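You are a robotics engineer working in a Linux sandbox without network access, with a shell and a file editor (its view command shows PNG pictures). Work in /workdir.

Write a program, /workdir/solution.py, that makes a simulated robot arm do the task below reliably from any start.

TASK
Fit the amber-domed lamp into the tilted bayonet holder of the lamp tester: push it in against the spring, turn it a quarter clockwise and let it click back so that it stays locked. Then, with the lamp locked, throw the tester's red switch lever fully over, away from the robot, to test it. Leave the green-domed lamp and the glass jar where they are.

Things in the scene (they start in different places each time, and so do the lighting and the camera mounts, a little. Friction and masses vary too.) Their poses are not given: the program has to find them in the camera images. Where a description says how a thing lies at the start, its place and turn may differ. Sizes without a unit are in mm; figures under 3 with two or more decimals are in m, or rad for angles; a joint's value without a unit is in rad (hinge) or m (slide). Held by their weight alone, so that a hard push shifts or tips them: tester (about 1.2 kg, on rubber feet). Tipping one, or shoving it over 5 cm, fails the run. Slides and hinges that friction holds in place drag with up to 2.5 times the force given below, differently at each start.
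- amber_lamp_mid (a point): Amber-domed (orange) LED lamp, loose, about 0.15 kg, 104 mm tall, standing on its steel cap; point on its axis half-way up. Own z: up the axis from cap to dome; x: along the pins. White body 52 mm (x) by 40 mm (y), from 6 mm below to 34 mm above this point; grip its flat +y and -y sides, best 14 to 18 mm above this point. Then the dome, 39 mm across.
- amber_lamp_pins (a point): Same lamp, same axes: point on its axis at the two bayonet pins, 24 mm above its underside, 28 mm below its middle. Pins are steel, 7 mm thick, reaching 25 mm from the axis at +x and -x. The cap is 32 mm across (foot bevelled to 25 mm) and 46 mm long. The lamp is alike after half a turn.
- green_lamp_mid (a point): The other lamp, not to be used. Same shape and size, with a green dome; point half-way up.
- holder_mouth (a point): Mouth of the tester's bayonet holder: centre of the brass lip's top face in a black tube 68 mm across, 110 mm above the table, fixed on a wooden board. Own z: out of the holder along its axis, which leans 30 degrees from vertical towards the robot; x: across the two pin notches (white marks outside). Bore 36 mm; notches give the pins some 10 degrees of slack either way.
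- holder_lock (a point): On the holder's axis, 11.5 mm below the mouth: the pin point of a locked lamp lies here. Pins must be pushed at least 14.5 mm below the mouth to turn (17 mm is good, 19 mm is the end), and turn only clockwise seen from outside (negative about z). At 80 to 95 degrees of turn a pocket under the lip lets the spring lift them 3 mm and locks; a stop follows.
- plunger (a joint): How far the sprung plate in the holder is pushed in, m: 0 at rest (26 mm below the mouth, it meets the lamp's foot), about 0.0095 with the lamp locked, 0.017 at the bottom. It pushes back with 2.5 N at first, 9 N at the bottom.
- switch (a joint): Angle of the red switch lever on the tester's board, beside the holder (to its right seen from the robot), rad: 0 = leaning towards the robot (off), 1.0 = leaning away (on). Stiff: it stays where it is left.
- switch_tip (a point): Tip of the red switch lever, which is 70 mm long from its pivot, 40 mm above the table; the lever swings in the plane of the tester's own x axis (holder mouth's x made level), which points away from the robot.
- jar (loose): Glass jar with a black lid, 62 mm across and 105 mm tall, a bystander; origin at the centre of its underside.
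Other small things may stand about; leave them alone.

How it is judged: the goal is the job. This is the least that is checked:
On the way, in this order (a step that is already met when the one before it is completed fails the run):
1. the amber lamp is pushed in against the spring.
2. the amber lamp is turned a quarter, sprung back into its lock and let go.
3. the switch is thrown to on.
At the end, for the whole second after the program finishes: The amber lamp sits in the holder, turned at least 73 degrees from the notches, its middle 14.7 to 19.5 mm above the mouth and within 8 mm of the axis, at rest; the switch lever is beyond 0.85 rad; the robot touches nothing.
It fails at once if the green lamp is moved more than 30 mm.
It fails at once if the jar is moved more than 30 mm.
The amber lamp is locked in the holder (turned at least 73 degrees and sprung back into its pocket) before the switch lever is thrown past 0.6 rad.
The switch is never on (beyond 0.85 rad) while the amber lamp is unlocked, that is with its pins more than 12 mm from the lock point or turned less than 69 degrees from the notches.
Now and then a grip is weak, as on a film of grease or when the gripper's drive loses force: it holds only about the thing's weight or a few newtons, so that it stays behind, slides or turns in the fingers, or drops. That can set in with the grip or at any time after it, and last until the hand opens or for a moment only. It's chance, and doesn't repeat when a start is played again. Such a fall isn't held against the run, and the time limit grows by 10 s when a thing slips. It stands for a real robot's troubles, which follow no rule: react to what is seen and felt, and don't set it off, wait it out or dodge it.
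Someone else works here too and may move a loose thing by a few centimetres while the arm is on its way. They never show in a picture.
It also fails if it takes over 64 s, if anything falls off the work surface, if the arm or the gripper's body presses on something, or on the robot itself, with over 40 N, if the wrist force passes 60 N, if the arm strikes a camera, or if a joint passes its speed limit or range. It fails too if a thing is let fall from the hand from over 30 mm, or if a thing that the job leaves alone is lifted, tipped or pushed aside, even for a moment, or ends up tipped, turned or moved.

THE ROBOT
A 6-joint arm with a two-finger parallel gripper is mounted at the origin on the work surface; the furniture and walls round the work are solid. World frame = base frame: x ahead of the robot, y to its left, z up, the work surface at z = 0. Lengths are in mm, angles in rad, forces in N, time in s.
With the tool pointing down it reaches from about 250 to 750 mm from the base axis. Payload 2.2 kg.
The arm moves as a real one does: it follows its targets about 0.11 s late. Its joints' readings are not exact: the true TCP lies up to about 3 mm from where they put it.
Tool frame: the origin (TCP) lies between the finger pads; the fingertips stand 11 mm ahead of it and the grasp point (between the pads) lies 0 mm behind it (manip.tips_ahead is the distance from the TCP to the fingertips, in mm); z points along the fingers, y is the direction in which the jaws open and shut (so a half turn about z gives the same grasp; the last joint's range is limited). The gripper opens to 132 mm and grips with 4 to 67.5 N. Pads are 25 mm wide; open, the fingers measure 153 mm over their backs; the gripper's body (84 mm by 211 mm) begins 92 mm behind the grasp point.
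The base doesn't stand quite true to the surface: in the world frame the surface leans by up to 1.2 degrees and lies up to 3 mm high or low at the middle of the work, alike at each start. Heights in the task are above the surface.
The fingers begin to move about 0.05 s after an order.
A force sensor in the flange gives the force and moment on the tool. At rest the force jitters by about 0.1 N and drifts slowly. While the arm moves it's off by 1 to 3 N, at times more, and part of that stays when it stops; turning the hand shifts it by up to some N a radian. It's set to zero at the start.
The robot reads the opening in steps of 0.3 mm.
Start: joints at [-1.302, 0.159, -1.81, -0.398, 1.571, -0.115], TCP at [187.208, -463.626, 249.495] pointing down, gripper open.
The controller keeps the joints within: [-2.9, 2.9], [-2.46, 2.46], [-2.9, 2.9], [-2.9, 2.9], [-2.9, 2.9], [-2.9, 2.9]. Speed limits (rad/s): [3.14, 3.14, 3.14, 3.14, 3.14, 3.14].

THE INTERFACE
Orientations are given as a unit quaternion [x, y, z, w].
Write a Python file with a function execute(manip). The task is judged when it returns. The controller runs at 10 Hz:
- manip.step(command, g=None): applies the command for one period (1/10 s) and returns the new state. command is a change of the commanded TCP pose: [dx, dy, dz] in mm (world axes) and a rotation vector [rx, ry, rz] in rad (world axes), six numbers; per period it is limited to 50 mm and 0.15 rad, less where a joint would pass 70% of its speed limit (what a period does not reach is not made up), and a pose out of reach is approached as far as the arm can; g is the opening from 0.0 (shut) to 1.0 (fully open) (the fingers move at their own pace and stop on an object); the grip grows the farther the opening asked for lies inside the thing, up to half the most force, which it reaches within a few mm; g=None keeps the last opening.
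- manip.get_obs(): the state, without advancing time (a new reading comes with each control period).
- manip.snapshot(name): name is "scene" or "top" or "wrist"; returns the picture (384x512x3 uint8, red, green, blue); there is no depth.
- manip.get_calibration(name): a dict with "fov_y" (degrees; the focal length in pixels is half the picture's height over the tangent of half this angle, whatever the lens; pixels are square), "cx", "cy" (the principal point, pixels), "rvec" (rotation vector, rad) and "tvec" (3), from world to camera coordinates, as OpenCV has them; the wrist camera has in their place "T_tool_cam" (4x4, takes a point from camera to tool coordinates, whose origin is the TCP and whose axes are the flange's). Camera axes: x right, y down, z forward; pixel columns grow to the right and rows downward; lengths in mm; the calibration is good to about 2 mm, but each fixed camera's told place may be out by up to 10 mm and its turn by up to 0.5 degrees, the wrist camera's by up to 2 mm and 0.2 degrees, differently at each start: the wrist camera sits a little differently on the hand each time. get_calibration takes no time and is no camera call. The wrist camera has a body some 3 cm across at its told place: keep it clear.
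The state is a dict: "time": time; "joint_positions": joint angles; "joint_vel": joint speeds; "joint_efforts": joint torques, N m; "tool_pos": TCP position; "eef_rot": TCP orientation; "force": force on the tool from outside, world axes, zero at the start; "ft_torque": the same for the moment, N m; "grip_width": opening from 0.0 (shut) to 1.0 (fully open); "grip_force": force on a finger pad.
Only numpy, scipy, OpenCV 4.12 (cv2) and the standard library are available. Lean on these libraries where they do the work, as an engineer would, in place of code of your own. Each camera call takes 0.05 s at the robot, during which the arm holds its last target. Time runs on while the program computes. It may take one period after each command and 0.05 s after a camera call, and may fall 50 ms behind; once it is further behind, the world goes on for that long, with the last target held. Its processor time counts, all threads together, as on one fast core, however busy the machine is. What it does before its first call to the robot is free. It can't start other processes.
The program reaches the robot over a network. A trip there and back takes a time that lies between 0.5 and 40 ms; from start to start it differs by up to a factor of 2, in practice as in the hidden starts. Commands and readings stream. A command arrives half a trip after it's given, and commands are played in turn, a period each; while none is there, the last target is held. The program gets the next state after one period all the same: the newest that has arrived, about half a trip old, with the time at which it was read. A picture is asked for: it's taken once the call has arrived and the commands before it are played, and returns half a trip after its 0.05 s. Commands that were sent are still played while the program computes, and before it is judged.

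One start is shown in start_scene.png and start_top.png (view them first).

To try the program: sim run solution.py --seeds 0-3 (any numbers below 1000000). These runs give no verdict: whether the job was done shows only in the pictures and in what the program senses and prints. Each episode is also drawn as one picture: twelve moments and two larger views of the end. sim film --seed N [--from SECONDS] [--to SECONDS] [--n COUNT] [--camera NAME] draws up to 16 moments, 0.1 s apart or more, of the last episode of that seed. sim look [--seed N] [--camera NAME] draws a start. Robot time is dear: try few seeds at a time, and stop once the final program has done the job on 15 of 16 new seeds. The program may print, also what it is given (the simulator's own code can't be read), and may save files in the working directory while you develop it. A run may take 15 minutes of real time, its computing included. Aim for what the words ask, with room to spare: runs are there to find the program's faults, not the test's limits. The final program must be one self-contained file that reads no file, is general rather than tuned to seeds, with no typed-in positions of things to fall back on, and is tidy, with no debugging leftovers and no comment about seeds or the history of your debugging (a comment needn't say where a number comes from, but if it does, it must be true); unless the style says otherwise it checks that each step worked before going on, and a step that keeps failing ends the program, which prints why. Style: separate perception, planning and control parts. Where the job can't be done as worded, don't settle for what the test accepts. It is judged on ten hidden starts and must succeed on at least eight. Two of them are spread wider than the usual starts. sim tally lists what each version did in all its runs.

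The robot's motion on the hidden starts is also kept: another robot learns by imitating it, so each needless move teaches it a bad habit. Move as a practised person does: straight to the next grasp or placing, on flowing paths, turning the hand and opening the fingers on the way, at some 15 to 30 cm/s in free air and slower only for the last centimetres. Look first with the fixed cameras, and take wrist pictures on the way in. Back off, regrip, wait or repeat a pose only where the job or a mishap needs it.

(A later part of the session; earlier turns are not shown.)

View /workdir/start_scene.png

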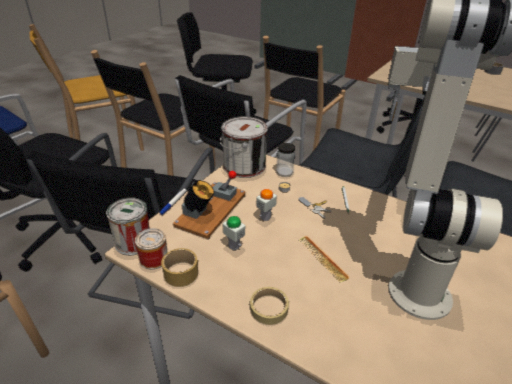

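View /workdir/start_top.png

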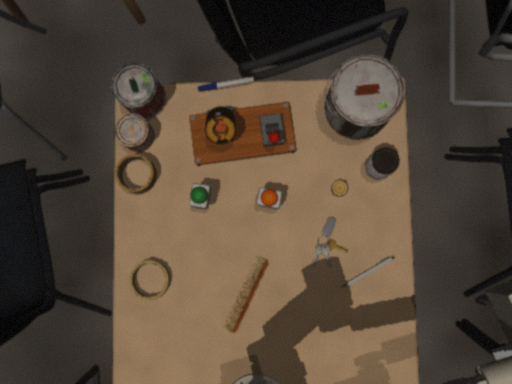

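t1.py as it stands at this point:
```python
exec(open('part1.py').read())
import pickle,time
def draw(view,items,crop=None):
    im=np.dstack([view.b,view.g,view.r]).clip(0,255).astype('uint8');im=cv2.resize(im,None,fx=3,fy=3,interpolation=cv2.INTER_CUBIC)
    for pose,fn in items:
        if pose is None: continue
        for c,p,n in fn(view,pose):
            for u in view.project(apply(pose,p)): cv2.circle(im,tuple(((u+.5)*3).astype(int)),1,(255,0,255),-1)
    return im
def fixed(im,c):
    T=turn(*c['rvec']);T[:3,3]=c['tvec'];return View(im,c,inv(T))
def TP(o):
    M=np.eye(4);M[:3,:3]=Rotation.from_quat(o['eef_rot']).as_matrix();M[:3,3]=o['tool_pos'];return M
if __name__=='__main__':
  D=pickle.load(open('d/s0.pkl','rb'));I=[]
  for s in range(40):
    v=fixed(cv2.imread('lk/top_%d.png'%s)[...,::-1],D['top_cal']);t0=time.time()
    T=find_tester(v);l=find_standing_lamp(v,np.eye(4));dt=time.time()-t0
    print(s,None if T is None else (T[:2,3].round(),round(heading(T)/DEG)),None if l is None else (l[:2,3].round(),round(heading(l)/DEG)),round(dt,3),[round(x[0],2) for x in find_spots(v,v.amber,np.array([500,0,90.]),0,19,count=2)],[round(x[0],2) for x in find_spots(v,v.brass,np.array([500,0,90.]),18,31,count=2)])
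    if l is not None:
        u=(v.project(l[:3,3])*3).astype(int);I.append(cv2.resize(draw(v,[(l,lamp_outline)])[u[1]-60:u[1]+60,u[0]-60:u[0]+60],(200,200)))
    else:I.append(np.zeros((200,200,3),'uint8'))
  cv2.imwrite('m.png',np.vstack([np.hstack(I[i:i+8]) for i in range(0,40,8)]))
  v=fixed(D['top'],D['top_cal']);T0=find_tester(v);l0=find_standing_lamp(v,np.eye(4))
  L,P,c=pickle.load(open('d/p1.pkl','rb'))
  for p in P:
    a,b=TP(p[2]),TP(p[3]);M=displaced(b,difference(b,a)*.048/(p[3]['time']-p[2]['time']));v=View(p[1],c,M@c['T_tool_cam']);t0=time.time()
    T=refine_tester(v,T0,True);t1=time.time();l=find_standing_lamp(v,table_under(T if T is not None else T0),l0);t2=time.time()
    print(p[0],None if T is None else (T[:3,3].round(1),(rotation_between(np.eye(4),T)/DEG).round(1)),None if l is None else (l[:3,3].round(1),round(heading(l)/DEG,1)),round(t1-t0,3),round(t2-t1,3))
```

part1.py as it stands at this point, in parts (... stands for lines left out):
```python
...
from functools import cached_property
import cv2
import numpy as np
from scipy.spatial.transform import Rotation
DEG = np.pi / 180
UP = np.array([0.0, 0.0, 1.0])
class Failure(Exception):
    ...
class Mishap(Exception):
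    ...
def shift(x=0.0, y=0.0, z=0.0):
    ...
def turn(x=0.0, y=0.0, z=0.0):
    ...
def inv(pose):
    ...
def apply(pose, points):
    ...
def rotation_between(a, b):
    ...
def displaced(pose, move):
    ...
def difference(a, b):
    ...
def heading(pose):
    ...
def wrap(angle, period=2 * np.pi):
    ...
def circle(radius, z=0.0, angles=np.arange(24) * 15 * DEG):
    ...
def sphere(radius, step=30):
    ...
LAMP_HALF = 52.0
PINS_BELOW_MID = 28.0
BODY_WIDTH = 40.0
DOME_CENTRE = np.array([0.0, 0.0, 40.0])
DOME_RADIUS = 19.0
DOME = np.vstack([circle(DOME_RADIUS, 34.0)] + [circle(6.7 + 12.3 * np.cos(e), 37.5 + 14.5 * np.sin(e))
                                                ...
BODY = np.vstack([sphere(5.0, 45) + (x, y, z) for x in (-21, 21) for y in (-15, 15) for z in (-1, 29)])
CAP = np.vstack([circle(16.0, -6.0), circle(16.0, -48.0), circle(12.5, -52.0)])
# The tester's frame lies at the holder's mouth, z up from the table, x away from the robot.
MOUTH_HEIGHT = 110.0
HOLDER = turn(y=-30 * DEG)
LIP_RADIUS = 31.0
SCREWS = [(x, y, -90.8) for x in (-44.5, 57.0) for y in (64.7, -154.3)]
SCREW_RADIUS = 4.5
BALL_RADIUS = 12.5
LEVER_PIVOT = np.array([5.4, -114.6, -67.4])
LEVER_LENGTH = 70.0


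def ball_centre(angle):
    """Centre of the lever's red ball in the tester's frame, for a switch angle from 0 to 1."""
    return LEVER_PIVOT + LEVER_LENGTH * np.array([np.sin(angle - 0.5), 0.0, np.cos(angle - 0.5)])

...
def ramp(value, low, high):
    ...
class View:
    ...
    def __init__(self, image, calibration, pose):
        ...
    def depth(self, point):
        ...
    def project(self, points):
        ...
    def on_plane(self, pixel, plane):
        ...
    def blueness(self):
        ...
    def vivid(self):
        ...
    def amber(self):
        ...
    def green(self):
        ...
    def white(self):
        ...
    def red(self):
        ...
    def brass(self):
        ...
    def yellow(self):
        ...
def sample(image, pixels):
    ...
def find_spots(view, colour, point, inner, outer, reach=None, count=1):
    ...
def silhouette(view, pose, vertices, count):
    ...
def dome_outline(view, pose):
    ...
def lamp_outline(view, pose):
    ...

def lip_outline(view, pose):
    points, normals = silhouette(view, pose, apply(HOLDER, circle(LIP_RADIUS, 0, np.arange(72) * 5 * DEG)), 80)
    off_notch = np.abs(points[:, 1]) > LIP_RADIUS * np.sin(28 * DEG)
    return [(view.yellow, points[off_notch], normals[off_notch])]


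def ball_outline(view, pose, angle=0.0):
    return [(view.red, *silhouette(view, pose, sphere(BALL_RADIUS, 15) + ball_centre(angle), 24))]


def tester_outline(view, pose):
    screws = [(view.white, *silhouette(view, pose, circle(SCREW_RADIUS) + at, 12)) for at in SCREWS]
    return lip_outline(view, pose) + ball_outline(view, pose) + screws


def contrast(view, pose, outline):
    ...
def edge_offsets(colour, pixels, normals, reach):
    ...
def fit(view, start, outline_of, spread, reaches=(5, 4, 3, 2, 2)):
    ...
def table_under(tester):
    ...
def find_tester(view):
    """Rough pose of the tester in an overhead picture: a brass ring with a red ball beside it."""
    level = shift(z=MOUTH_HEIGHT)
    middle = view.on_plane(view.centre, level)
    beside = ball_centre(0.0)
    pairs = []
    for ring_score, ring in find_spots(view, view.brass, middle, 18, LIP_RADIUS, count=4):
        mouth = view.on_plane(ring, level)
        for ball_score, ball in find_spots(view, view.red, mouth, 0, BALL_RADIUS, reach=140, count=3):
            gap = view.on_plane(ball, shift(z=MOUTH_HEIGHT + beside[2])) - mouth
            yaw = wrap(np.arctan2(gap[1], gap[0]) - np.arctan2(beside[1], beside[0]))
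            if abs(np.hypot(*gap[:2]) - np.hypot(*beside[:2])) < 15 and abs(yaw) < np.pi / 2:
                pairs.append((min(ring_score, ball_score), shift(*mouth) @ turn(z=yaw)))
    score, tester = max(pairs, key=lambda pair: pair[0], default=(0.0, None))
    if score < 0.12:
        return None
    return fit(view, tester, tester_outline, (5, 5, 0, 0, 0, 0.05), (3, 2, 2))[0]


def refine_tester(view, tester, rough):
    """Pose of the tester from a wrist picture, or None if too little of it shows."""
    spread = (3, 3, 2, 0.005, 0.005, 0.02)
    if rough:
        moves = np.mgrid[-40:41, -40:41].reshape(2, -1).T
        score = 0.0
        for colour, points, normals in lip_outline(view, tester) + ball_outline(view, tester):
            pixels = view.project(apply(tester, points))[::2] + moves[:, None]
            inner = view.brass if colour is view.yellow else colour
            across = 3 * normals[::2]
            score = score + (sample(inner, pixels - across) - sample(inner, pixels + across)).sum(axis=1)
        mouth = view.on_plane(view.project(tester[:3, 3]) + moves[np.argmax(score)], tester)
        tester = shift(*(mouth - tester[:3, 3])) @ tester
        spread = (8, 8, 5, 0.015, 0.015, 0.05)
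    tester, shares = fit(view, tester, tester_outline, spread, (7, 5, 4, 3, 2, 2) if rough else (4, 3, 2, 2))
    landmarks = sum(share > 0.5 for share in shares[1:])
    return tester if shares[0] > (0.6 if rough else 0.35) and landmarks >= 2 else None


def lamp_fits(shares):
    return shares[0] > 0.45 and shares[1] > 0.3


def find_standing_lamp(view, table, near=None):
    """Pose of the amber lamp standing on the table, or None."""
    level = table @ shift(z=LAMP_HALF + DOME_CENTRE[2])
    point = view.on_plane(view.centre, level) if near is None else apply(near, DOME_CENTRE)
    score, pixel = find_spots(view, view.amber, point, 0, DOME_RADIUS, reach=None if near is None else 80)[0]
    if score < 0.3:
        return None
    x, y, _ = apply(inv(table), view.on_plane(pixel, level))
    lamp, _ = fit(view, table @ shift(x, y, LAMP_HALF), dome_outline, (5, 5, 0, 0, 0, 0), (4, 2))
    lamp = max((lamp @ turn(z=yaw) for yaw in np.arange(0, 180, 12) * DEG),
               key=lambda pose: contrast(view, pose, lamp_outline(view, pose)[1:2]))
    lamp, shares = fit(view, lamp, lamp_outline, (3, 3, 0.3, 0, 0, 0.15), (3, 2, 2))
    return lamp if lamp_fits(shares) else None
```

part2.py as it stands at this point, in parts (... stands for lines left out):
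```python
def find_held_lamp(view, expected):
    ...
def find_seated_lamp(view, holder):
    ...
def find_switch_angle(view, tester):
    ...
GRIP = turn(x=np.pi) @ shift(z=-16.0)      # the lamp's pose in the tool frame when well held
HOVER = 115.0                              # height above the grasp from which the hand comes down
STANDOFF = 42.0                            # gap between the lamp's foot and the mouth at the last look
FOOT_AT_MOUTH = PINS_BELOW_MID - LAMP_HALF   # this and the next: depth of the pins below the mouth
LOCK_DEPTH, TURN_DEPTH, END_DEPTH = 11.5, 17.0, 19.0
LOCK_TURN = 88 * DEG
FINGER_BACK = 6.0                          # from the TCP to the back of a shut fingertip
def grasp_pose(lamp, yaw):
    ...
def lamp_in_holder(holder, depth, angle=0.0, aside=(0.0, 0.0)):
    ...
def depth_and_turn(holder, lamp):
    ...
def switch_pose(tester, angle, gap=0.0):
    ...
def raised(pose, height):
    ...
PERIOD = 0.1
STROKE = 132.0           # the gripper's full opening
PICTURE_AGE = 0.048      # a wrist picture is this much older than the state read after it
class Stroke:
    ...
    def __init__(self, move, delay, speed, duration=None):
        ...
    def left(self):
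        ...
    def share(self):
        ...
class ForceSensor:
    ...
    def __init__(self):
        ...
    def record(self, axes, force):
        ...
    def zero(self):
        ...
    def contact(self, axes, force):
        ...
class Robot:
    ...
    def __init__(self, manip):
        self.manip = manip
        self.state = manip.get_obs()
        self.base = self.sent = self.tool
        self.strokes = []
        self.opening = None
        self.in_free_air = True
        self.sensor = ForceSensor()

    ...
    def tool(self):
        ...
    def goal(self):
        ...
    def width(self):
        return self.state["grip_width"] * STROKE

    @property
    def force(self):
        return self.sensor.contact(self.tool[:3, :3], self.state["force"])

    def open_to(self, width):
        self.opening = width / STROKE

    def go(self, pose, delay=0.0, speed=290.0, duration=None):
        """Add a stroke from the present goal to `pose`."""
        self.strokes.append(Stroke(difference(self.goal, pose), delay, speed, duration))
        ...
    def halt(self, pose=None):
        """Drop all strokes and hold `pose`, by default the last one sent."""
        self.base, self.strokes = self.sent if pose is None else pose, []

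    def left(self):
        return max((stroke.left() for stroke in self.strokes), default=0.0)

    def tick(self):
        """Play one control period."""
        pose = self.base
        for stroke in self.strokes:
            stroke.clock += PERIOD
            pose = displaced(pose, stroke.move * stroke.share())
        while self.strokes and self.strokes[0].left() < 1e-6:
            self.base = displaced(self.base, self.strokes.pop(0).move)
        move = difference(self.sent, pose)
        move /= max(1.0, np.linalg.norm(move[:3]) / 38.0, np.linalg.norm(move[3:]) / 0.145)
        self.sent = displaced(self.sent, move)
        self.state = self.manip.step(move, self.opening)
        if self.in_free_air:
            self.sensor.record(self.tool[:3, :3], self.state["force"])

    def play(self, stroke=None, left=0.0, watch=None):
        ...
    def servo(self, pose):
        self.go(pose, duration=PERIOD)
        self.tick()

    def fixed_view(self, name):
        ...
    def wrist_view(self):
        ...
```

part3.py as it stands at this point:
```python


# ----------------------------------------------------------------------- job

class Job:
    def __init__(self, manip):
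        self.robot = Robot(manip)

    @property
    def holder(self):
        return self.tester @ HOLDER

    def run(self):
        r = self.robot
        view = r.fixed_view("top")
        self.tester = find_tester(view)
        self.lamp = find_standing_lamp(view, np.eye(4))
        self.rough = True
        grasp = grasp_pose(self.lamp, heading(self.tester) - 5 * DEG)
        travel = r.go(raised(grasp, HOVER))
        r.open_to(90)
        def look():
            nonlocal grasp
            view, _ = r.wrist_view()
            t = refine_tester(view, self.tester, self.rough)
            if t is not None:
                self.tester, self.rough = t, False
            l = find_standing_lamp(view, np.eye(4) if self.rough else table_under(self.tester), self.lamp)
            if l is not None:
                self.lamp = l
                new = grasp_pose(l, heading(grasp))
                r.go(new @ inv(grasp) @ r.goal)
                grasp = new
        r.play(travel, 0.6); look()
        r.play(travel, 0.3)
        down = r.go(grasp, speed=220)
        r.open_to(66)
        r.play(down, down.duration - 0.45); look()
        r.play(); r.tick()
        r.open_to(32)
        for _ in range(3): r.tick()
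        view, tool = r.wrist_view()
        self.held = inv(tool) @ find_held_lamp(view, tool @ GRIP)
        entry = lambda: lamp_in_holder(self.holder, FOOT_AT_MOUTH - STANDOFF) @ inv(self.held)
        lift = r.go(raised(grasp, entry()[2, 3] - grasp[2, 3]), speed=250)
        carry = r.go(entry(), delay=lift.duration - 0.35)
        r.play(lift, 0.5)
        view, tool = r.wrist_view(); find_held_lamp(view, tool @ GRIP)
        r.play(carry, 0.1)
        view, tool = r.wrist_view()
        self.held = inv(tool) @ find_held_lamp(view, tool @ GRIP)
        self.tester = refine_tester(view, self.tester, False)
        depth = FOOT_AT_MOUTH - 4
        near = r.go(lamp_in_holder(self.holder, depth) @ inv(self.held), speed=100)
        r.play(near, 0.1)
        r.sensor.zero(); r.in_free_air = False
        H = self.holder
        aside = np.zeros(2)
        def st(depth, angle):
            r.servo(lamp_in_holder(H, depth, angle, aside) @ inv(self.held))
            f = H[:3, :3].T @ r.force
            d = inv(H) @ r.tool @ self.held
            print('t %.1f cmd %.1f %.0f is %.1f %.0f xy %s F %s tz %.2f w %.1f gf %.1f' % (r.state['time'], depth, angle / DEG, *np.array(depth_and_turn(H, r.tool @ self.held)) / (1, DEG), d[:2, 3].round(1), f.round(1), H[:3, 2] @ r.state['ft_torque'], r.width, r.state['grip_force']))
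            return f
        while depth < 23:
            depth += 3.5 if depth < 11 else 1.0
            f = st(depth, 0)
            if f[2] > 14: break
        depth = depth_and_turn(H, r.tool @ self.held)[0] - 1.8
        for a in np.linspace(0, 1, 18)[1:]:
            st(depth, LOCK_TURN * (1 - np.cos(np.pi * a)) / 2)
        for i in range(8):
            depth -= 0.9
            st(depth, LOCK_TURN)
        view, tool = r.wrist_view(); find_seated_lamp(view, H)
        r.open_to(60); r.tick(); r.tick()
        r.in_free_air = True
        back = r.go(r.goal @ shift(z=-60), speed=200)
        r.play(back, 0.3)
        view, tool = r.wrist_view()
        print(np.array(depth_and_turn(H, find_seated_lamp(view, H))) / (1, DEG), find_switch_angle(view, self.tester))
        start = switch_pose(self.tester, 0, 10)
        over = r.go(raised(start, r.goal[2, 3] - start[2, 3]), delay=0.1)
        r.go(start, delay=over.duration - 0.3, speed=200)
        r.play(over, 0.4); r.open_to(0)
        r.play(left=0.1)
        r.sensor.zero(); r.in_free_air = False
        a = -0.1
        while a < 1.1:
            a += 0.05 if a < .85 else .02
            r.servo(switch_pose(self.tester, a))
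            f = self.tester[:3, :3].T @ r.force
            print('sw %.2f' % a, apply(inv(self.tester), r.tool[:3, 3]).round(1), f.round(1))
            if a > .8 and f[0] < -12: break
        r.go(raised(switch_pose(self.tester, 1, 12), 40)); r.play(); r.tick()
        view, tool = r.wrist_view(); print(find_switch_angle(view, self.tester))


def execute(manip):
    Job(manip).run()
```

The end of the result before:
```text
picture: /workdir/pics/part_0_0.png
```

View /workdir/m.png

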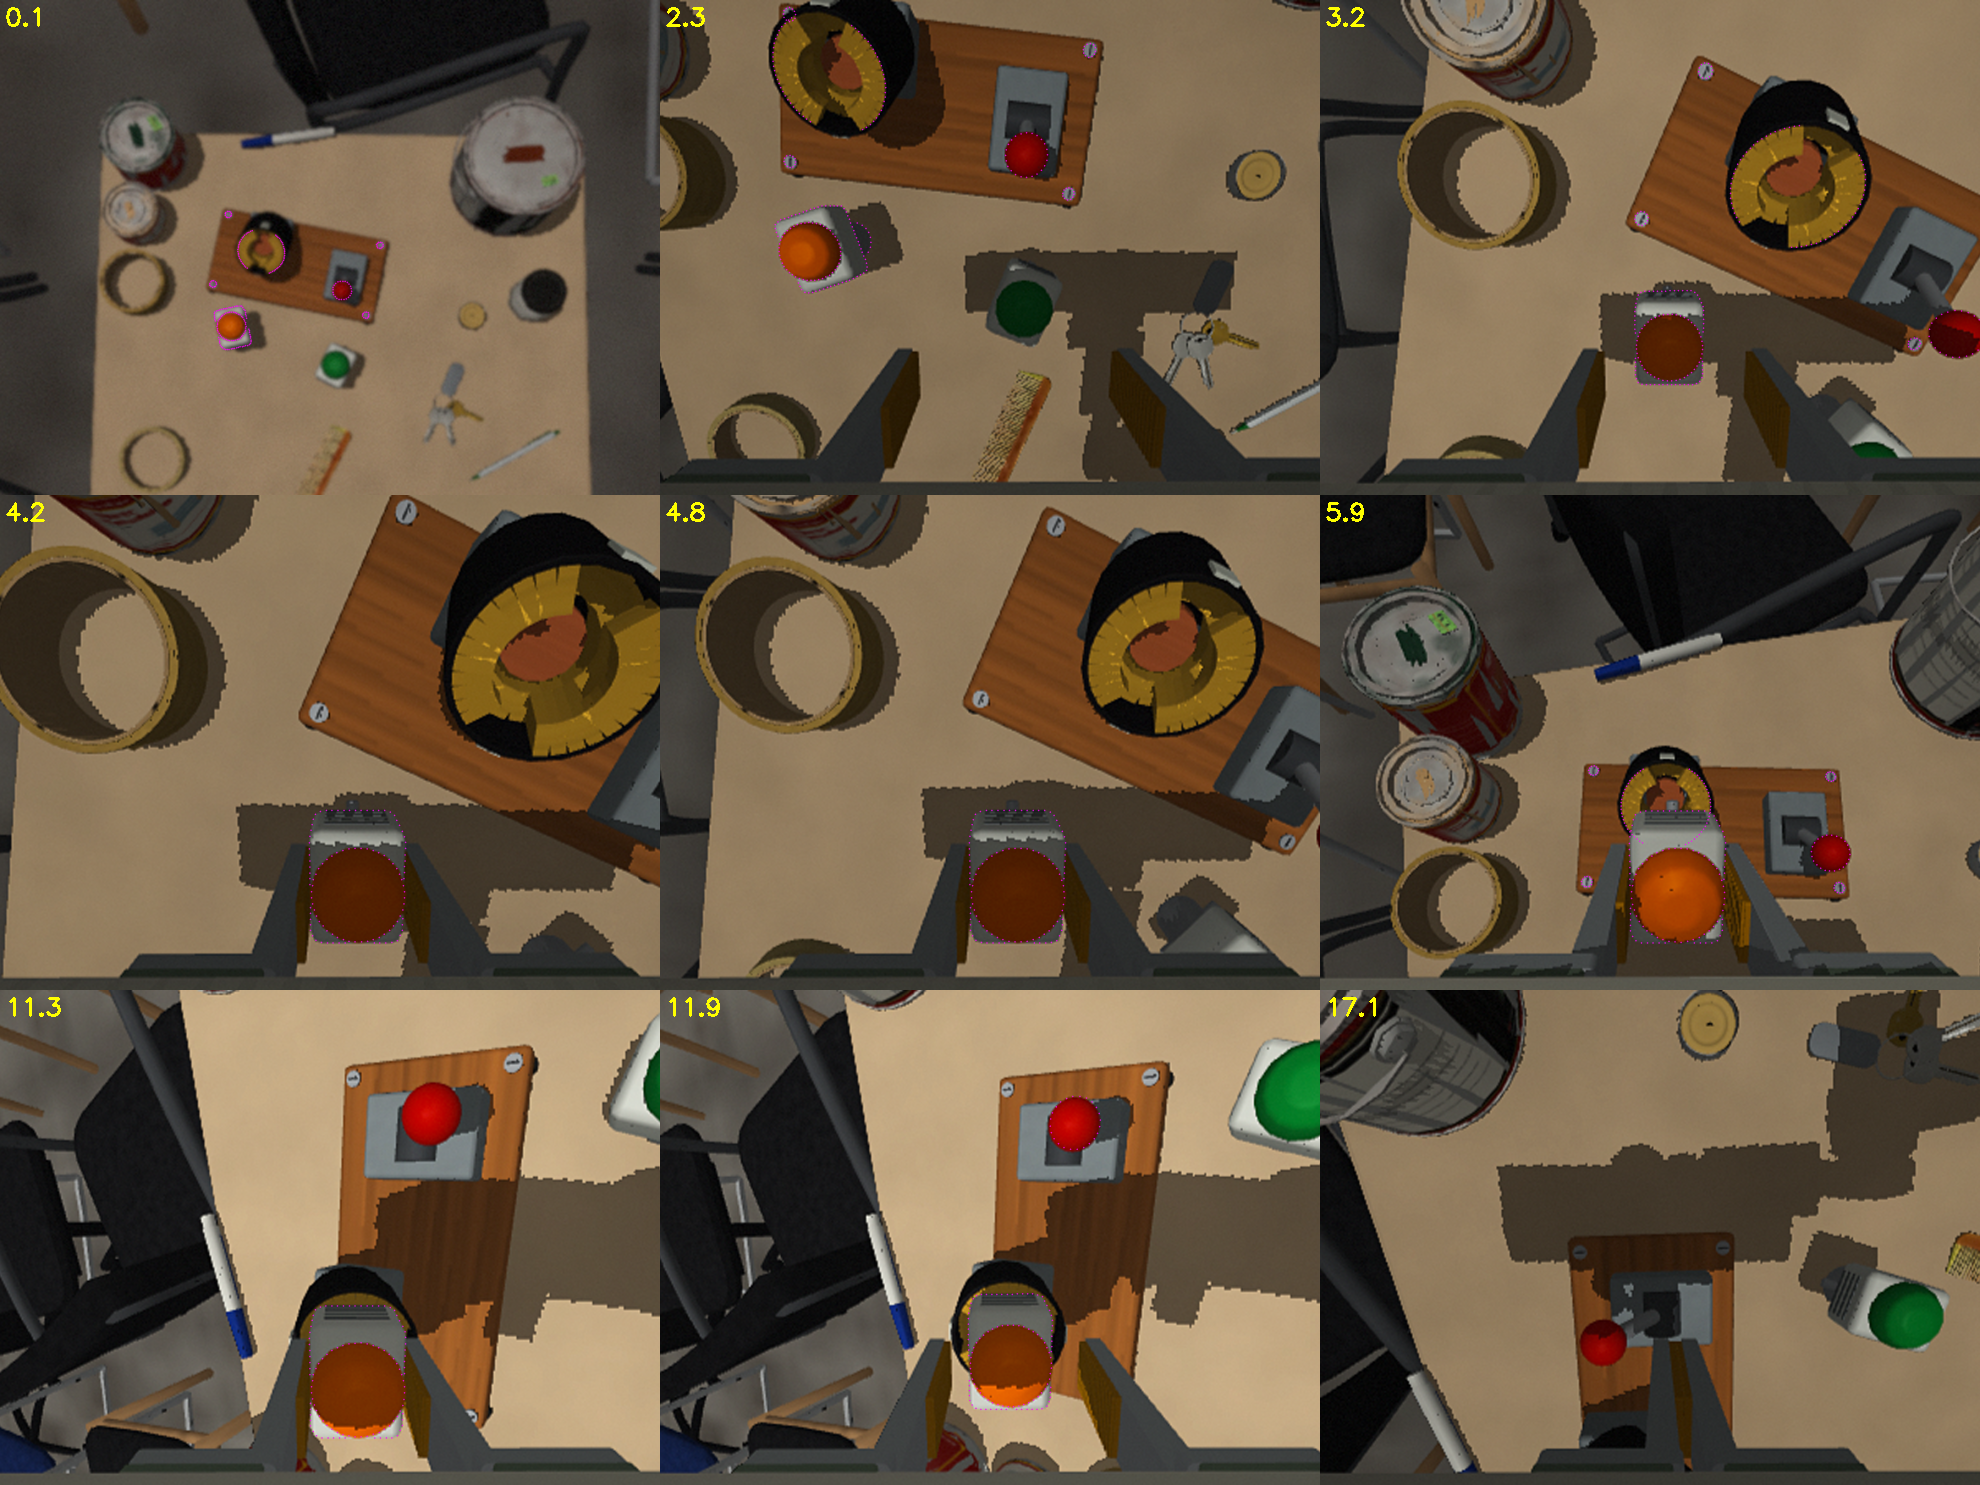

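```bash
cd /workdir; cat > t2.py <<'E'
exec(open('t1.py').read().split("if __name__")[0]);exec(open('part2.py').read())
G=pickle.load(open('d/r0.pkl','rb'))
name,n,im,c,pose,a,k,out,t=G['calls'][-1];v=View(im,c,pose);T=a[0]
u=[p for s,p in find_spots(v,v.white,apply(T,SCREWS[1]),0,4.5,reach=20)+find_spots(v,v.white,apply(T,SCREWS[3]),0,4.5,reach=20)]
for p in u: print('screw',apply(inv(T),v.on_plane(p,T@shift(z=-90.8))))
s,p=find_spots(v,v.red,apply(T,ball_centre(1)),0,12.5,reach=30)[0]
for z in (-4,-6,-8,-10):print(apply(inv(T),v.on_plane(p,T@shift(z=z))))
B=T@shift(*apply(inv(T),v.on_plane(p,T@shift(z=-6))))@shift(*-ball_centre(0))
B,sh=fit(v,B,ball_outline,(5,5,10,0,0,0));print(apply(inv(T)@B,ball_centre(0)),sh)
for cl in G['calls']:
  name,n,im,c,pose,a,k,out,t=cl
  if n=='wrist' and t<13:
    v=View(im,c,pose);B,sh=fit(v,T,ball_outline,(5,5,10,0,0,0));print(t,apply(inv(T)@B,ball_centre(0)).round(1),sh)
# size bias of lamp: free depth fit against triangulation
L,P,c=pickle.load(open('d/p1.pkl','rb'));l0=shift(468.4,126.6,52)@turn(x=-.02)@turn(z=13*DEG);A=0;Bv=0;O=[]
for p in P:
  if p[0] in 'abcegh':
    v=View(p[1],c,TP(p[3])@c['T_tool_cam']);l,sh=fit(v,l0,lamp_outline,(5,5,10,0,0,.1));d,_=fit(v,l0,dome_outline,(5,5,10,0,0,0));print(p[0],l[:3,3].round(1),d[:3,3].round(1),np.round(sh,2))
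    e=v.pose[:3,3];r=apply(d,DOME_CENTRE)-e;r/=np.linalg.norm(r);M=np.eye(3)-np.outer(r,r);A=A+M;Bv=Bv+M@e
print(np.linalg.solve(A,Bv)-40*l0[:3,2])
for s in G['steps'][28:48]:print(s[2]['time'],s[2]['tool_pos'].round(1),round(s[2]['grip_width']*132,1),s[2]['grip_force'])
E
python3 t2.py
```

```text
screw [ -28.43210186 -156.08837371  -90.8       ]
screw [  73.62660602 -152.39807221  -90.8       ]
[  48.1574489  -115.07119815   -4.        ]
[  48.40599347 -114.39401139   -6.        ]
[  48.65453804 -113.71682462   -8.        ]
[  48.90308261 -113.03963785  -10.        ]
[  47.61572822 -115.33941783   -2.17161155] [np.float64(1.0)]
2.3083 [ -28.7 -114.5   -1. ] [np.float64(1.0)]
2.3083 [ -28.7 -114.5   -1. ] [np.float64(1.0)]
3.2417 [ -27.8 -113.9   -5.3] [np.float64(1.0)]
3.2417 [ -27.8 -113.9   -5.3] [np.float64(1.0)]
4.225 [ -27.8 -114.4   -6.2] [np.float64(0.25)]
4.8083 [ -27.6 -112.6   -2.8] [np.float64(1.0)]
5.8833 [ -28.7 -113.5   -3.2] [np.float64(1.0)]
5.8833 [ -28.7 -113.5   -3.2] [np.float64(1.0)]
11.2667 [ -28.5 -112.8   -0.3] [np.float64(1.0)]
11.9417 [ -28.1 -113.2   -0.9] [np.float64(1.0)]
11.9417 [ -28.1 -113.2   -0.9] [np.float64(1.0)]
a [467.4 126.5  50.8] [467.4 126.7  50.4] [1.  0.9]
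b [467.8 126.3  51.3] [468.  126.4  52.1] [1.   0.97]
c [467.6 126.5  52.5] [467.7 126.6  54.3] [1. 1.]
e [468.9 127.1  52.2] [468.8 126.8  52.8] [1.   0.72 1.  ]
g [467.8 126.5  51.3] [468.  126.6  51.7] [1.   0.93]
h [467.9 126.1  50.7] [467.8 126.1  50.5] [1.   0.87 1.  ]
[468.00982503 126.52598654  51.77935362]
3.1583 [470.2 128.  152.5] 66.1 0.0
3.3417 [467.9 127.6 121.3] 66.1 0.0
3.4417 [471.  127.9 109.9] 66.1 0.0
3.5417 [470.3 127.7  93.1] 66.1 0.0
3.6417 [469.6 127.6  80.5] 66.1 0.0
3.7417 [469.4 127.4  73.6] 66.1 0.0
3.8417 [469.  127.3  70.9] 66.1 0.0
3.9417 [469.  127.2  70.3] 64.9 0.0
4.0417 [468.7 127.2  69.9] 44.3 0.0
4.1417 [468.8 127.1  69.8] 39.8 33.73429477214813
4.325 [468.9 127.2  69.8] 39.8 33.734795451164246
4.425 [468.6 127.1  69.8] 39.8 33.734707832336426
4.525 [463.5 126.2  71.8] 39.8 33.73229920864105
4.625 [462.4 126.   83.8] 39.8 33.73211860656738
4.725 [463.2 126.2 103. ] 39.8 33.732333183288574
4.9083 [466.1 126.6 138.3] 39.8 33.73212397098541
5.0083 [463.5 126.2 151.5] 39.8 33.73211681842804
5.1083 [465.8 126.3 172.7] 39.8 33.73191297054291
5.2083 [468.8 125.6 189.7] 39.8 33.73144447803497
5.3083 [475.5 124.1 202.6] 39.8 33.730645179748535
```

```bash
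cd /workdir; python3 - <<'E'
s=open('part1.py').read()
s=s.replace("LEVER_PIVOT = np.array([5.4, -114.6, -67.4])\nLEVER_LENGTH = 70.0","LEVER_PIVOT = np.array([-0.7, -114.6, -70.0])\nLEVER_LENGTH = 70.0\nSWITCH_OFF = 0.1")
s=s.replace("angle=0.0):\n    return [(view.red","angle=SWITCH_OFF):\n    return [(view.red").replace("beside = ball_centre(0.0)","beside = ball_centre(SWITCH_OFF)")
s=s.replace("shares[0] > (0.6 if rough else 0.35)","shares[0] > 0.35")
s=s.replace('''def find_standing_lamp(view, table, near=None):
    """Pose of the amber lamp standing on the table, or None."""''','''def find_standing_lamp(view, table, near=None, doubt=0.3):
    """Pose of the amber lamp standing on a table whose height is known to `doubt`, or None."""''').replace("(3, 3, 0.3, 0, 0, 0.15)","(3, 3, doubt, 0, 0, 0.15)")
open('part1.py','w').write(s)
s=open('part2.py').read()
s=s.replace('''        self.opening = None
''','''        self.trail = [self.sent[:3, 3]] * 3
        self.trim = np.zeros(3)
        self.opening = None
''')
s=s.replace('''    def tick(self):
        """Play one control period."""''','''    def tick(self, trimming=False):
        """Play one control period. Trimming integrates away the error that joint friction leaves."""''')
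s=s.replace('''        move = difference(self.sent, pose)
''','''        self.trail = self.trail[1:] + [pose[:3, 3]]
        move = difference(self.sent, shift(*self.trim) @ pose)
''')
s=s.replace('''        if self.in_free_air:
''','''        error = 0.3 * self.trail[0] + 0.7 * self.trail[1] - self.state["tool_pos"]
        self.trim = np.clip(self.trim + 0.3 * np.clip(error, -2, 2), -3, 3) if trimming else 0.8 * self.trim
        if self.in_free_air:
''')
s=s.replace('''        self.go(pose, duration=PERIOD)
        self.tick()''','''        """Move the goal to `pose` within one period, for slow and exact moves."""
        self.go(pose, duration=PERIOD)
        self.tick(trimming=True)''')
s=s.replace('''        self.base, self.strokes = self.sent if pose is None else pose, []''','''        self.base = self.sent if pose is None else pose
        self.strokes, self.trim = [], np.zeros(3)''')
s=s.replace('''    def open_to(self''','''    @property
    def squeeze(self):
        return self.state["grip_force"]

    @property
    def torque(self):
        return self.state["ft_torque"]

    def zero_force(self):
        """Take the present force as none; contact may follow."""
        self.sensor.zero()
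        self.in_free_air = False

    def open_to(self''')
open('part2.py','w').write(s)
s=open('part3.py').read()
s=s.replace("r.open_to(90)","pass").replace("depth -= 0.9","depth -= 1.0").replace("""for i in range(8):
            depth -= 1.0
            st(depth, LOCK_TURN)""","""for i in range(13):
            depth -= 0.8
            if st(depth, LOCK_TURN)[2] < -2.5: break""")
s=s.replace("        r.in_free_air = True\n","        r.tick(); r.tick(); view, tool = r.wrist_view(); find_seated_lamp(view, H)\n        r.in_free_air = True\n")
s=s.replace("start = switch_pose(self.tester, 0, 10)","start = switch_pose(self.tester, 0.1, 10)").replace("a = -0.1","a = 0").replace("while a < 1.1:","while a < 1.06:").replace("if a < .85","if a < .89").replace("if a > .8 and f[0] < -12","if a > .9 and f[0] < -5")
open('part3.py','w').write(s)
E
cat part1.py part2.py part3.py hook.py > dev.py; sim run dev.py --seeds 6-6;  sim run dev.py --seeds 17-17 | grep -v "cmd -\|sw 0.[2-7]"
```

```text
seed 6: ran (6.77 s, 0.05 s of it while the program computed)
  peaks (forces smoothed over 0.04 s; joint_speed as a share of its limit): {'wrist_N': 3.61, 'joint_speed': 0.57}
  printed:
    0.1 find_tester [628.   46.9 110. ] [-4.3  0.   0. ] (19 ms)
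    0.1 find_standing_lamp [522.3 -56.   52. ] [26.6  0.   0. ] (19 ms)
    1.9 refine_tester None (23 ms)
    1.9 find_standing_lamp [520.1 -52.4  52. ] [26.6  0.   0. ] (16 ms)
    2.8 refine_tester None (15 ms)
    2.8 find_standing_lamp [519.4 -54.3  52.1] [26.6  0.   0. ] (11 ms)
    3.8 find_held_lamp [-0.1 -0.1  2.5] [-0.   0.4 -0. ] (19 ms)
    4.4 find_held_lamp [-0.2 -0.1  2.3] [-0.1  0.5 -0. ] (19 ms)
    5.5 find_held_lamp [-0.3 -0.1  2.4] [-0.   0.6 -0. ] (19 ms)
    5.5 refine_tester None (8 ms)
    Traceback (most recent call last):
      File "/workdir/dev.py", line 734, in execute
        try: _ex(_M(manip))
             ~~~^^^^^^^^^^^
      File "/workdir/dev.py", line 704, in execute
        Job(manip).run()
        ~~~~~~~~~~~~~~^^
      File "/workdir/dev.py", line 657, in run
        near = r.go(lamp_in_holder(self.holder, depth) @ inv(self.held), speed=100)
                                   ^^^^^^^^^^^
      File "/workdir/dev.py", line 614, in holder
        return self.tester @ HOLDER
               ~~~~~~~~~~~~^~~~~~~~
    ValueError: matmul: Input operand 0 does not have enough dimensions (has 0, gufunc core with signature (n?,k),(k,m?)->(n?,m?) requires 1)
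    
    log r1
seed 6 drawn, picture: /workdir/pics/film_4_6.png
1 run
seed 17: ran (16.68 s, 0.1 s of it while the program computed)
  peaks (forces smoothed over 0.04 s; joint_speed as a share of its limit): {'wrist_N': 15.63, 'joint_speed': 0.68}
  printed:
    0.1 find_tester [545.9 100.8 110. ] [-3.  0.  0.] (19 ms)
    0.1 find_standing_lamp [434.2 -89.6  52. ] [159.2   0.    0. ] (19 ms)
    1.6 refine_tester None (24 ms)
    1.6 find_standing_lamp [444.6 -95.3  52. ] [159.3   0.    0. ] (11 ms)
    2.5 refine_tester [556.1  93.4 110.5] [-3.3  0.  -1.2] (15 ms)
    2.5 find_standing_lamp [444.6 -97.4  56.6] [159.    0.4   1.1] (16 ms)
    3.5 find_held_lamp [-0.7  0.4 -1.8] [-0.1 -0.4 -0. ] (18 ms)
    4.1 find_held_lamp [-0.8  0.4 -1.9] [-0.1 -0.2 -0. ] (18 ms)
    5.3 find_held_lamp [-0.9  0.4 -1.9] [-0.1 -0.  -0. ] (19 ms)
    5.3 refine_tester [556.2  95.1 112.5] [-3.3 -0.1 -1.3] (4 ms)
    t 6.8 cmd 0.0 0 is -4.3 0 xy [ 0.4 -0.8] F [-0.9 -0.7  0.2] tz -0.06 w 39.8 gf 33.7
    t 6.9 cmd 3.5 0 is -0.9 0 xy [ 0.2 -0.4] F [-0.3 -0.2 -0.5] tz -0.05 w 39.8 gf 33.7
    t 7.0 cmd 7.0 0 is 2.5 0 xy [0.2 0. ] F [-0.4 -1.3  1. ] tz -0.06 w 39.8 gf 33.7
    t 7.1 cmd 10.5 0 is 5.6 -0 xy [0.5 0.4] F [-0.7 -0.2  4. ] tz -0.04 w 39.8 gf 33.7
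    t 7.2 cmd 14.0 0 is 9.0 -0 xy [0.6 0.4] F [-0.7 -0.8  5.3] tz -0.06 w 39.8 gf 33.7
    t 7.3 cmd 15.0 0 is 12.4 -0 xy [0.6 0.3] F [-0.9  0.4  5.9] tz -0.07 w 39.8 gf 33.7
    t 7.4 cmd 16.0 0 is 14.4 -0 xy [0.5 0.4] F [0.2 0.5 6.8] tz -0.06 w 39.8 gf 33.7
    t 7.5 cmd 17.0 0 is 15.5 -0 xy [0.5 0.3] F [0.5 0.4 7. ] tz -0.03 w 39.8 gf 33.7
    t 7.6 cmd 18.0 0 is 16.5 -0 xy [0.5 0.3] F [0.1 0.7 7.6] tz -0.05 w 39.8 gf 33.7
    t 7.7 cmd 19.0 0 is 17.5 -0 xy [0.5 0.3] F [1.2 0.8 8.7] tz -0.03 w 39.8 gf 33.7
    t 7.8 cmd 20.0 0 is 18.5 -0 xy [0.5 0.3] F [0.6 0.9 9.6] tz -0.04 w 39.8 gf 33.7
    t 7.9 cmd 21.0 0 is 19.2 -0 xy [0.7 0.3] F [-2.3  0.2 16.8] tz -0.06 w 39.8 gf 33.7
    t 8.0 cmd 17.4 1 is 19.5 0 xy [1.1 0.2] F [-0.6  0.5 17.1] tz -0.07 w 39.8 gf 33.7
    t 8.1 cmd 17.4 3 is 19.5 1 xy [1.2 0.2] F [-0.  -0.5 16.9] tz -0.02 w 39.8 gf 33.7
    t 8.2 cmd 17.4 7 is 19.5 2 xy [1.2 0.2] F [ 0.5 -1.2 15.7] tz -0.01 w 39.8 gf 33.7
    t 8.3 cmd 17.4 11 is 19.5 6 xy [1.3 0.2] F [ 0.5 -0.8 16.1] tz -0.02 w 39.8 gf 33.7
    t 8.4 cmd 17.4 17 is 19.3 10 xy [1.4 0.3] F [ 0.6 -1.1  8.5] tz -0.02 w 39.8 gf 33.7
    t 8.5 cmd 17.4 24 is 18.9 16 xy [0.9 0.3] F [-0.8  0.4  9. ] tz -0.01 w 39.8 gf 33.7
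    t 8.6 cmd 17.4 32 is 18.4 22 xy [0.5 0.2] F [ 0.3 -1.1  8.1] tz 0.01 w 39.8 gf 33.7
    t 8.7 cmd 17.4 40 is 18.1 30 xy [0.5 0.3] F [-1.2 -0.7  8.6] tz -0.01 w 39.8 gf 33.7
    t 8.8 cmd 17.4 48 is 17.7 37 xy [0.7 0.3] F [-0.2  0.4  8.9] tz 0.02 w 39.8 gf 33.7
    t 8.9 cmd 17.4 56 is 17.6 45 xy [0.9 0.2] F [-0.2  0.7  8.1] tz -0.01 w 39.8 gf 33.7
    t 9.0 cmd 17.4 64 is 17.6 53 xy [ 0.9 -0.1] F [-0.8 -0.5  8.4] tz 0.02 w 39.8 gf 33.7
    t 9.1 cmd 17.4 71 is 17.6 61 xy [ 0.9 -0.3] F [ 1.4 -2.1  7.1] tz 0.02 w 39.8 gf 33.7
    t 9.2 cmd 17.4 77 is 17.7 68 xy [ 0.8 -0.3] F [-0.9  0.1  8.8] tz -0.03 w 39.8 gf 33.7
    t 9.3 cmd 17.4 81 is 17.7 74 xy [ 0.7 -0.4] F [-0.9 -0.5  7.5] tz -0.01 w 39.8 gf 33.7
    t 9.4 cmd 17.4 85 is 17.7 79 xy [ 0.6 -0.4] F [-0.9 -0.6  8.5] tz -0.03 w 39.8 gf 33.7
    t 9.5 cmd 17.4 87 is 17.8 83 xy [ 0.6 -0.5] F [-1.5 -0.4  8.4] tz -0.02 w 39.8 gf 33.7
    t 9.6 cmd 17.4 88 is 17.8 86 xy [ 0.7 -0.6] F [-1.3 -0.9  8.3] tz -0.02 w 39.8 gf 33.7
    t 9.7 cmd 16.6 88 is 17.8 87 xy [ 0.7 -0.6] F [-1.9 -1.3  8.2] tz -0.01 w 39.8 gf 33.7
    t 9.8 cmd 15.8 88 is 17.6 88 xy [ 0.7 -0.6] F [-1.5 -0.4  6.9] tz -0.00 w 39.8 gf 33.7
    t 9.9 cmd 15.0 88 is 16.8 88 xy [ 0.7 -0.7] F [-0.9 -0.5  7.4] tz -0.01 w 39.8 gf 33.7
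    t 10.0 cmd 14.2 88 is 16.0 88 xy [ 0.7 -0.7] F [-0.7  0.5  7.4] tz -0.02 w 39.8 gf 33.7
    t 10.1 cmd 13.4 88 is 14.8 88 xy [ 0.7 -0.9] F [-0.5  1.8  6.9] tz -0.03 w 39.8 gf 33.7
    t 10.2 cmd 12.6 88 is 13.8 88 xy [ 0.7 -1.3] F [0.3 1.6 6.8] tz -0.03 w 39.8 gf 33.7
    t 10.3 cmd 11.8 88 is 12.6 88 xy [ 0.  -1.9] F [1.3 1.4 6.2] tz -0.05 w 39.8 gf 33.7
    t 10.4 cmd 11.0 88 is 11.6 88 xy [-1.1 -1.5] F [ 2.8 -1.  -1.1] tz -0.03 w 39.8 gf 33.8
    t 10.5 cmd 10.2 88 is 11.2 88 xy [-2.6 -0.8] F [ 1.8 -2.1 -3.9] tz -0.01 w 39.8 gf 33.8
    10.6 find_seated_lamp [-2.8 -0.3 16.8] [-88.6  -0.1   0.1] (17 ms)
    11.0 find_seated_lamp [-4.4  0.3 17.7] [-88.3  -0.3   0.3] (16 ms)
    11.5 find_seated_lamp [-4.4  0.6 17.6] [-88.2   0.3   0.5] (14 ms)
    11.5 find_switch_angle 0.060000000000000026 (19 ms)
    [10.4040888  88.24797172] 0.060000000000000026
    sw 0.05 [ -54.7 -111.4    4.5] [0.6 0.6 0.7]
    sw 0.10 [ -54.1 -111.7   -1.3] [-0.1  0.1 -1. ]
    sw 0.15 [ -48.9 -112.7   -1.5] [-3.9  1.7  4.5]
    sw 0.80 [  -3.  -112.9    2.1] [-1.8 -0.2  1.5]
    sw 0.85 [   0.5 -112.6    1.3] [-0.6 -0.7  1.2]
    sw 0.90 [   4.  -112.7    0.4] [-0.9  0.5  2. ]
    sw 0.92 [   7.  -112.9   -0.9] [-1.   0.9  1.2]
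    sw 0.94 [   8.6 -113.    -1.9] [-5.1  1.3  4.3]
    15.4 find_switch_angle 0.9800000000000003 (15 ms)
    0.9800000000000003
    log r2
seed 17 drawn, picture: /workdir/pics/film_5_17.png
1 run
```

```bash
cd /workdir; cat > t3.py <<'E'
exec(open('t1.py').read().split("if __name__")[0]);exec(open('part2.py').read())
import sys
G=pickle.load(open('d/r%s.pkl'%sys.argv[1],'rb'));I=[]
of=fit
def fit(*a):
    o=of(*a);print(o[0][:3,3].round(1),np.round(o[1],2));global last;last=o[0];return o
for name,n,im,c,pose,a,k,out,t in G['calls']:
    if name=='refine_tester':
        v=View(im,c,pose);refine_tester(v,*a)
        I.append(np.hstack([cv2.resize(draw(v,[(last,tester_outline)])[:900],(640,375),interpolation=3)]+[cv2.resize(np.dstack(m)[:300].clip(0,1)*255,(640,375)).astype('uint8') for m in ([v.white,v.brass,v.red],[v.yellow]*3)]))
cv2.imwrite('m.png',np.vstack(I))
E
python3 t3.py 1
```

View /workdir/m.png

```text
[624.6  47.2 110.3] [0.09 1.   0.75 0.17 0.   0.  ]
[625.6  47.2 113.5] [0.84 1.   0.25 0.08 0.   0.08]
[626.   47.1 111.3] [0.76 0.25 0.33 0.17 0.92 0.08]
```

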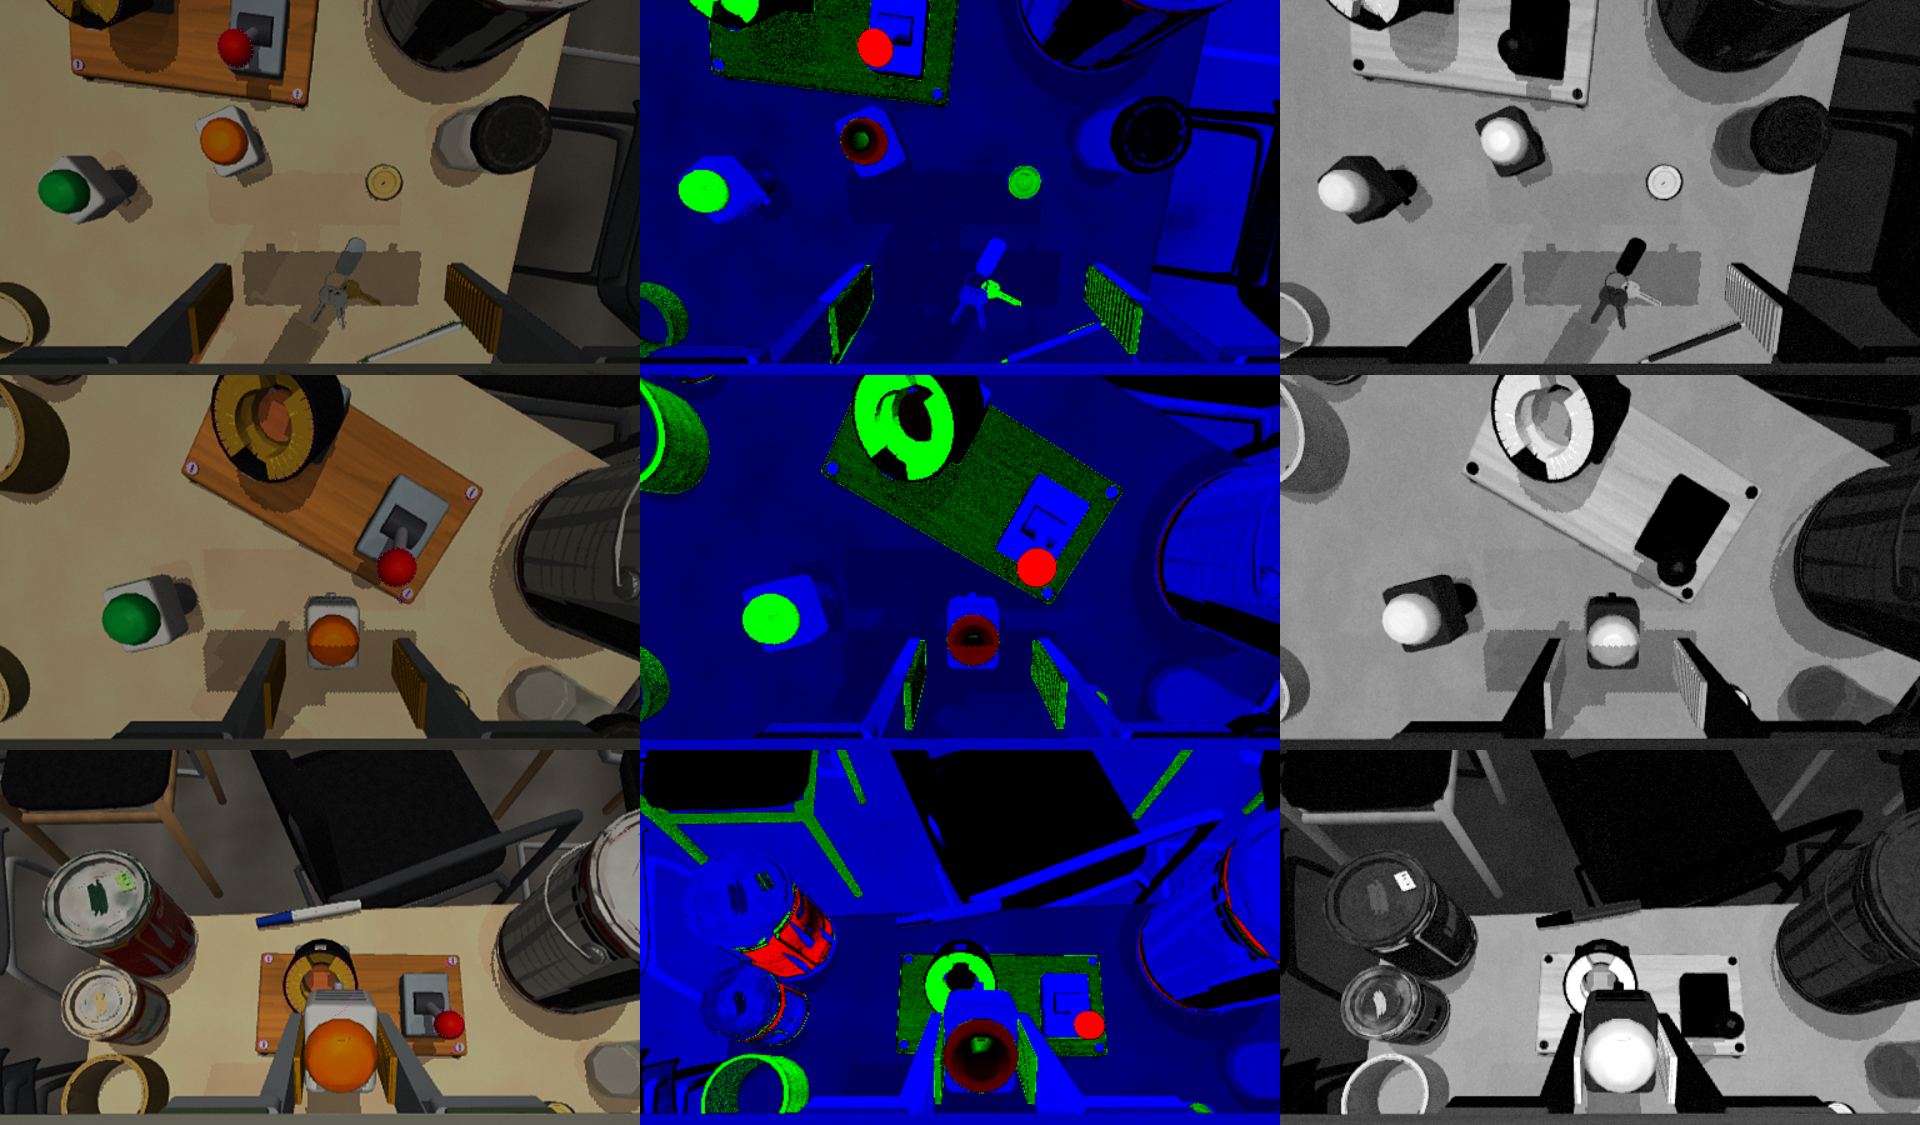

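```bash
cd /workdir; python3 - <<'E'
s=open('part1.py').read()
s=s.replace("lip_outline(view, pose) + ball_outline(view, pose) + screws","lip_outline(view, pose) + screws")
open('part1.py','w').write(s)
E
cat > t4.py <<'E'
exec(open('t1.py').read().split("if __name__")[0]);exec(open('part2.py').read())
import sys
of=fit
def fit(*a):
    o=of(*a);print('   ',o[0][:3,3].round(1),(rotation_between(np.eye(4),o[0])/DEG).round(1),np.round(o[1],2));global last;last=o[0];return o
for r in sys.argv[1:]:
  G=pickle.load(open('d/r%s.pkl'%r,'rb'));print(r)
  for name,n,im,c,pose,a,k,out,t in G['calls']:
    if name=='refine_tester':
        v=View(im,c,pose);T=refine_tester(v,a[0],True)
        if T is not None:
            an=find_switch_angle(v,T);B,sh=of(v,T,lambda v,p:ball_outline(v,p,an or 0),(3,3,0,0,0,0));print(t,an,apply(inv(T)@B,ball_centre(an or 0)).round(1),sh)
E
python3 t4.py 0 1 2
```

```text
0
    [563.8  89.1 111.2] [ -0.9  -0.4 -11.3] [1.   0.83 0.83 0.42 0.83]
2.3083 0.10000000000000003 [ -27.9 -114.7   -5.5] [np.float64(1.0)]
    [564.2  88.8 111. ] [ -1.   -0.4 -11.3] [0.98 0.92 0.67 0.75 0.75]
3.2417 0.10000000000000003 [ -28.1 -114.4   -5.5] [np.float64(1.0)]
    [563.8  89.2 111.5] [ -1.1  -0.1 -11.1] [0.69 1.   1.   1.   1.  ]
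5.8833 0.08000000000000004 [ -28.4 -114.6   -6.1] [np.float64(1.0)]
1
    [625.3  47.1 112.5] [-0.8  0.1 -2.9] [0.17 0.75 1.   0.   0.  ]
    [625.7  47.5 112.4] [-1.1 -0.1 -3.1] [0.84 0.83 0.83 0.   0.83]
2.7917 0.04000000000000001 [ -31.3 -115.    -7.3] [np.float64(1.0)]
    [625.3  47.  113.5] [-1.1  0.1 -3. ] [0.75 1.   1.   1.   1.  ]
5.4583 0.04000000000000001 [ -31.7 -114.9   -7.3] [np.float64(1.0)]
2
    [555.5  93.  109.1] [-0.6 -0.2 -3.1] [0.   0.83 1.   0.   0.92]
    [556.   93.5 110.4] [-1.2  0.  -3.4] [0.57 0.83 1.   0.   0.92]
2.5167 0.10000000000000003 [ -27.7 -113.9   -5.5] [np.float64(1.0)]
    [556.1  95.2 112.7] [-1.4 -0.1 -3.3] [0.8 1.  1.  1.  1. ]
5.2667 0.08000000000000004 [ -28.  -115.1   -6.1] [np.float64(1.0)]
```

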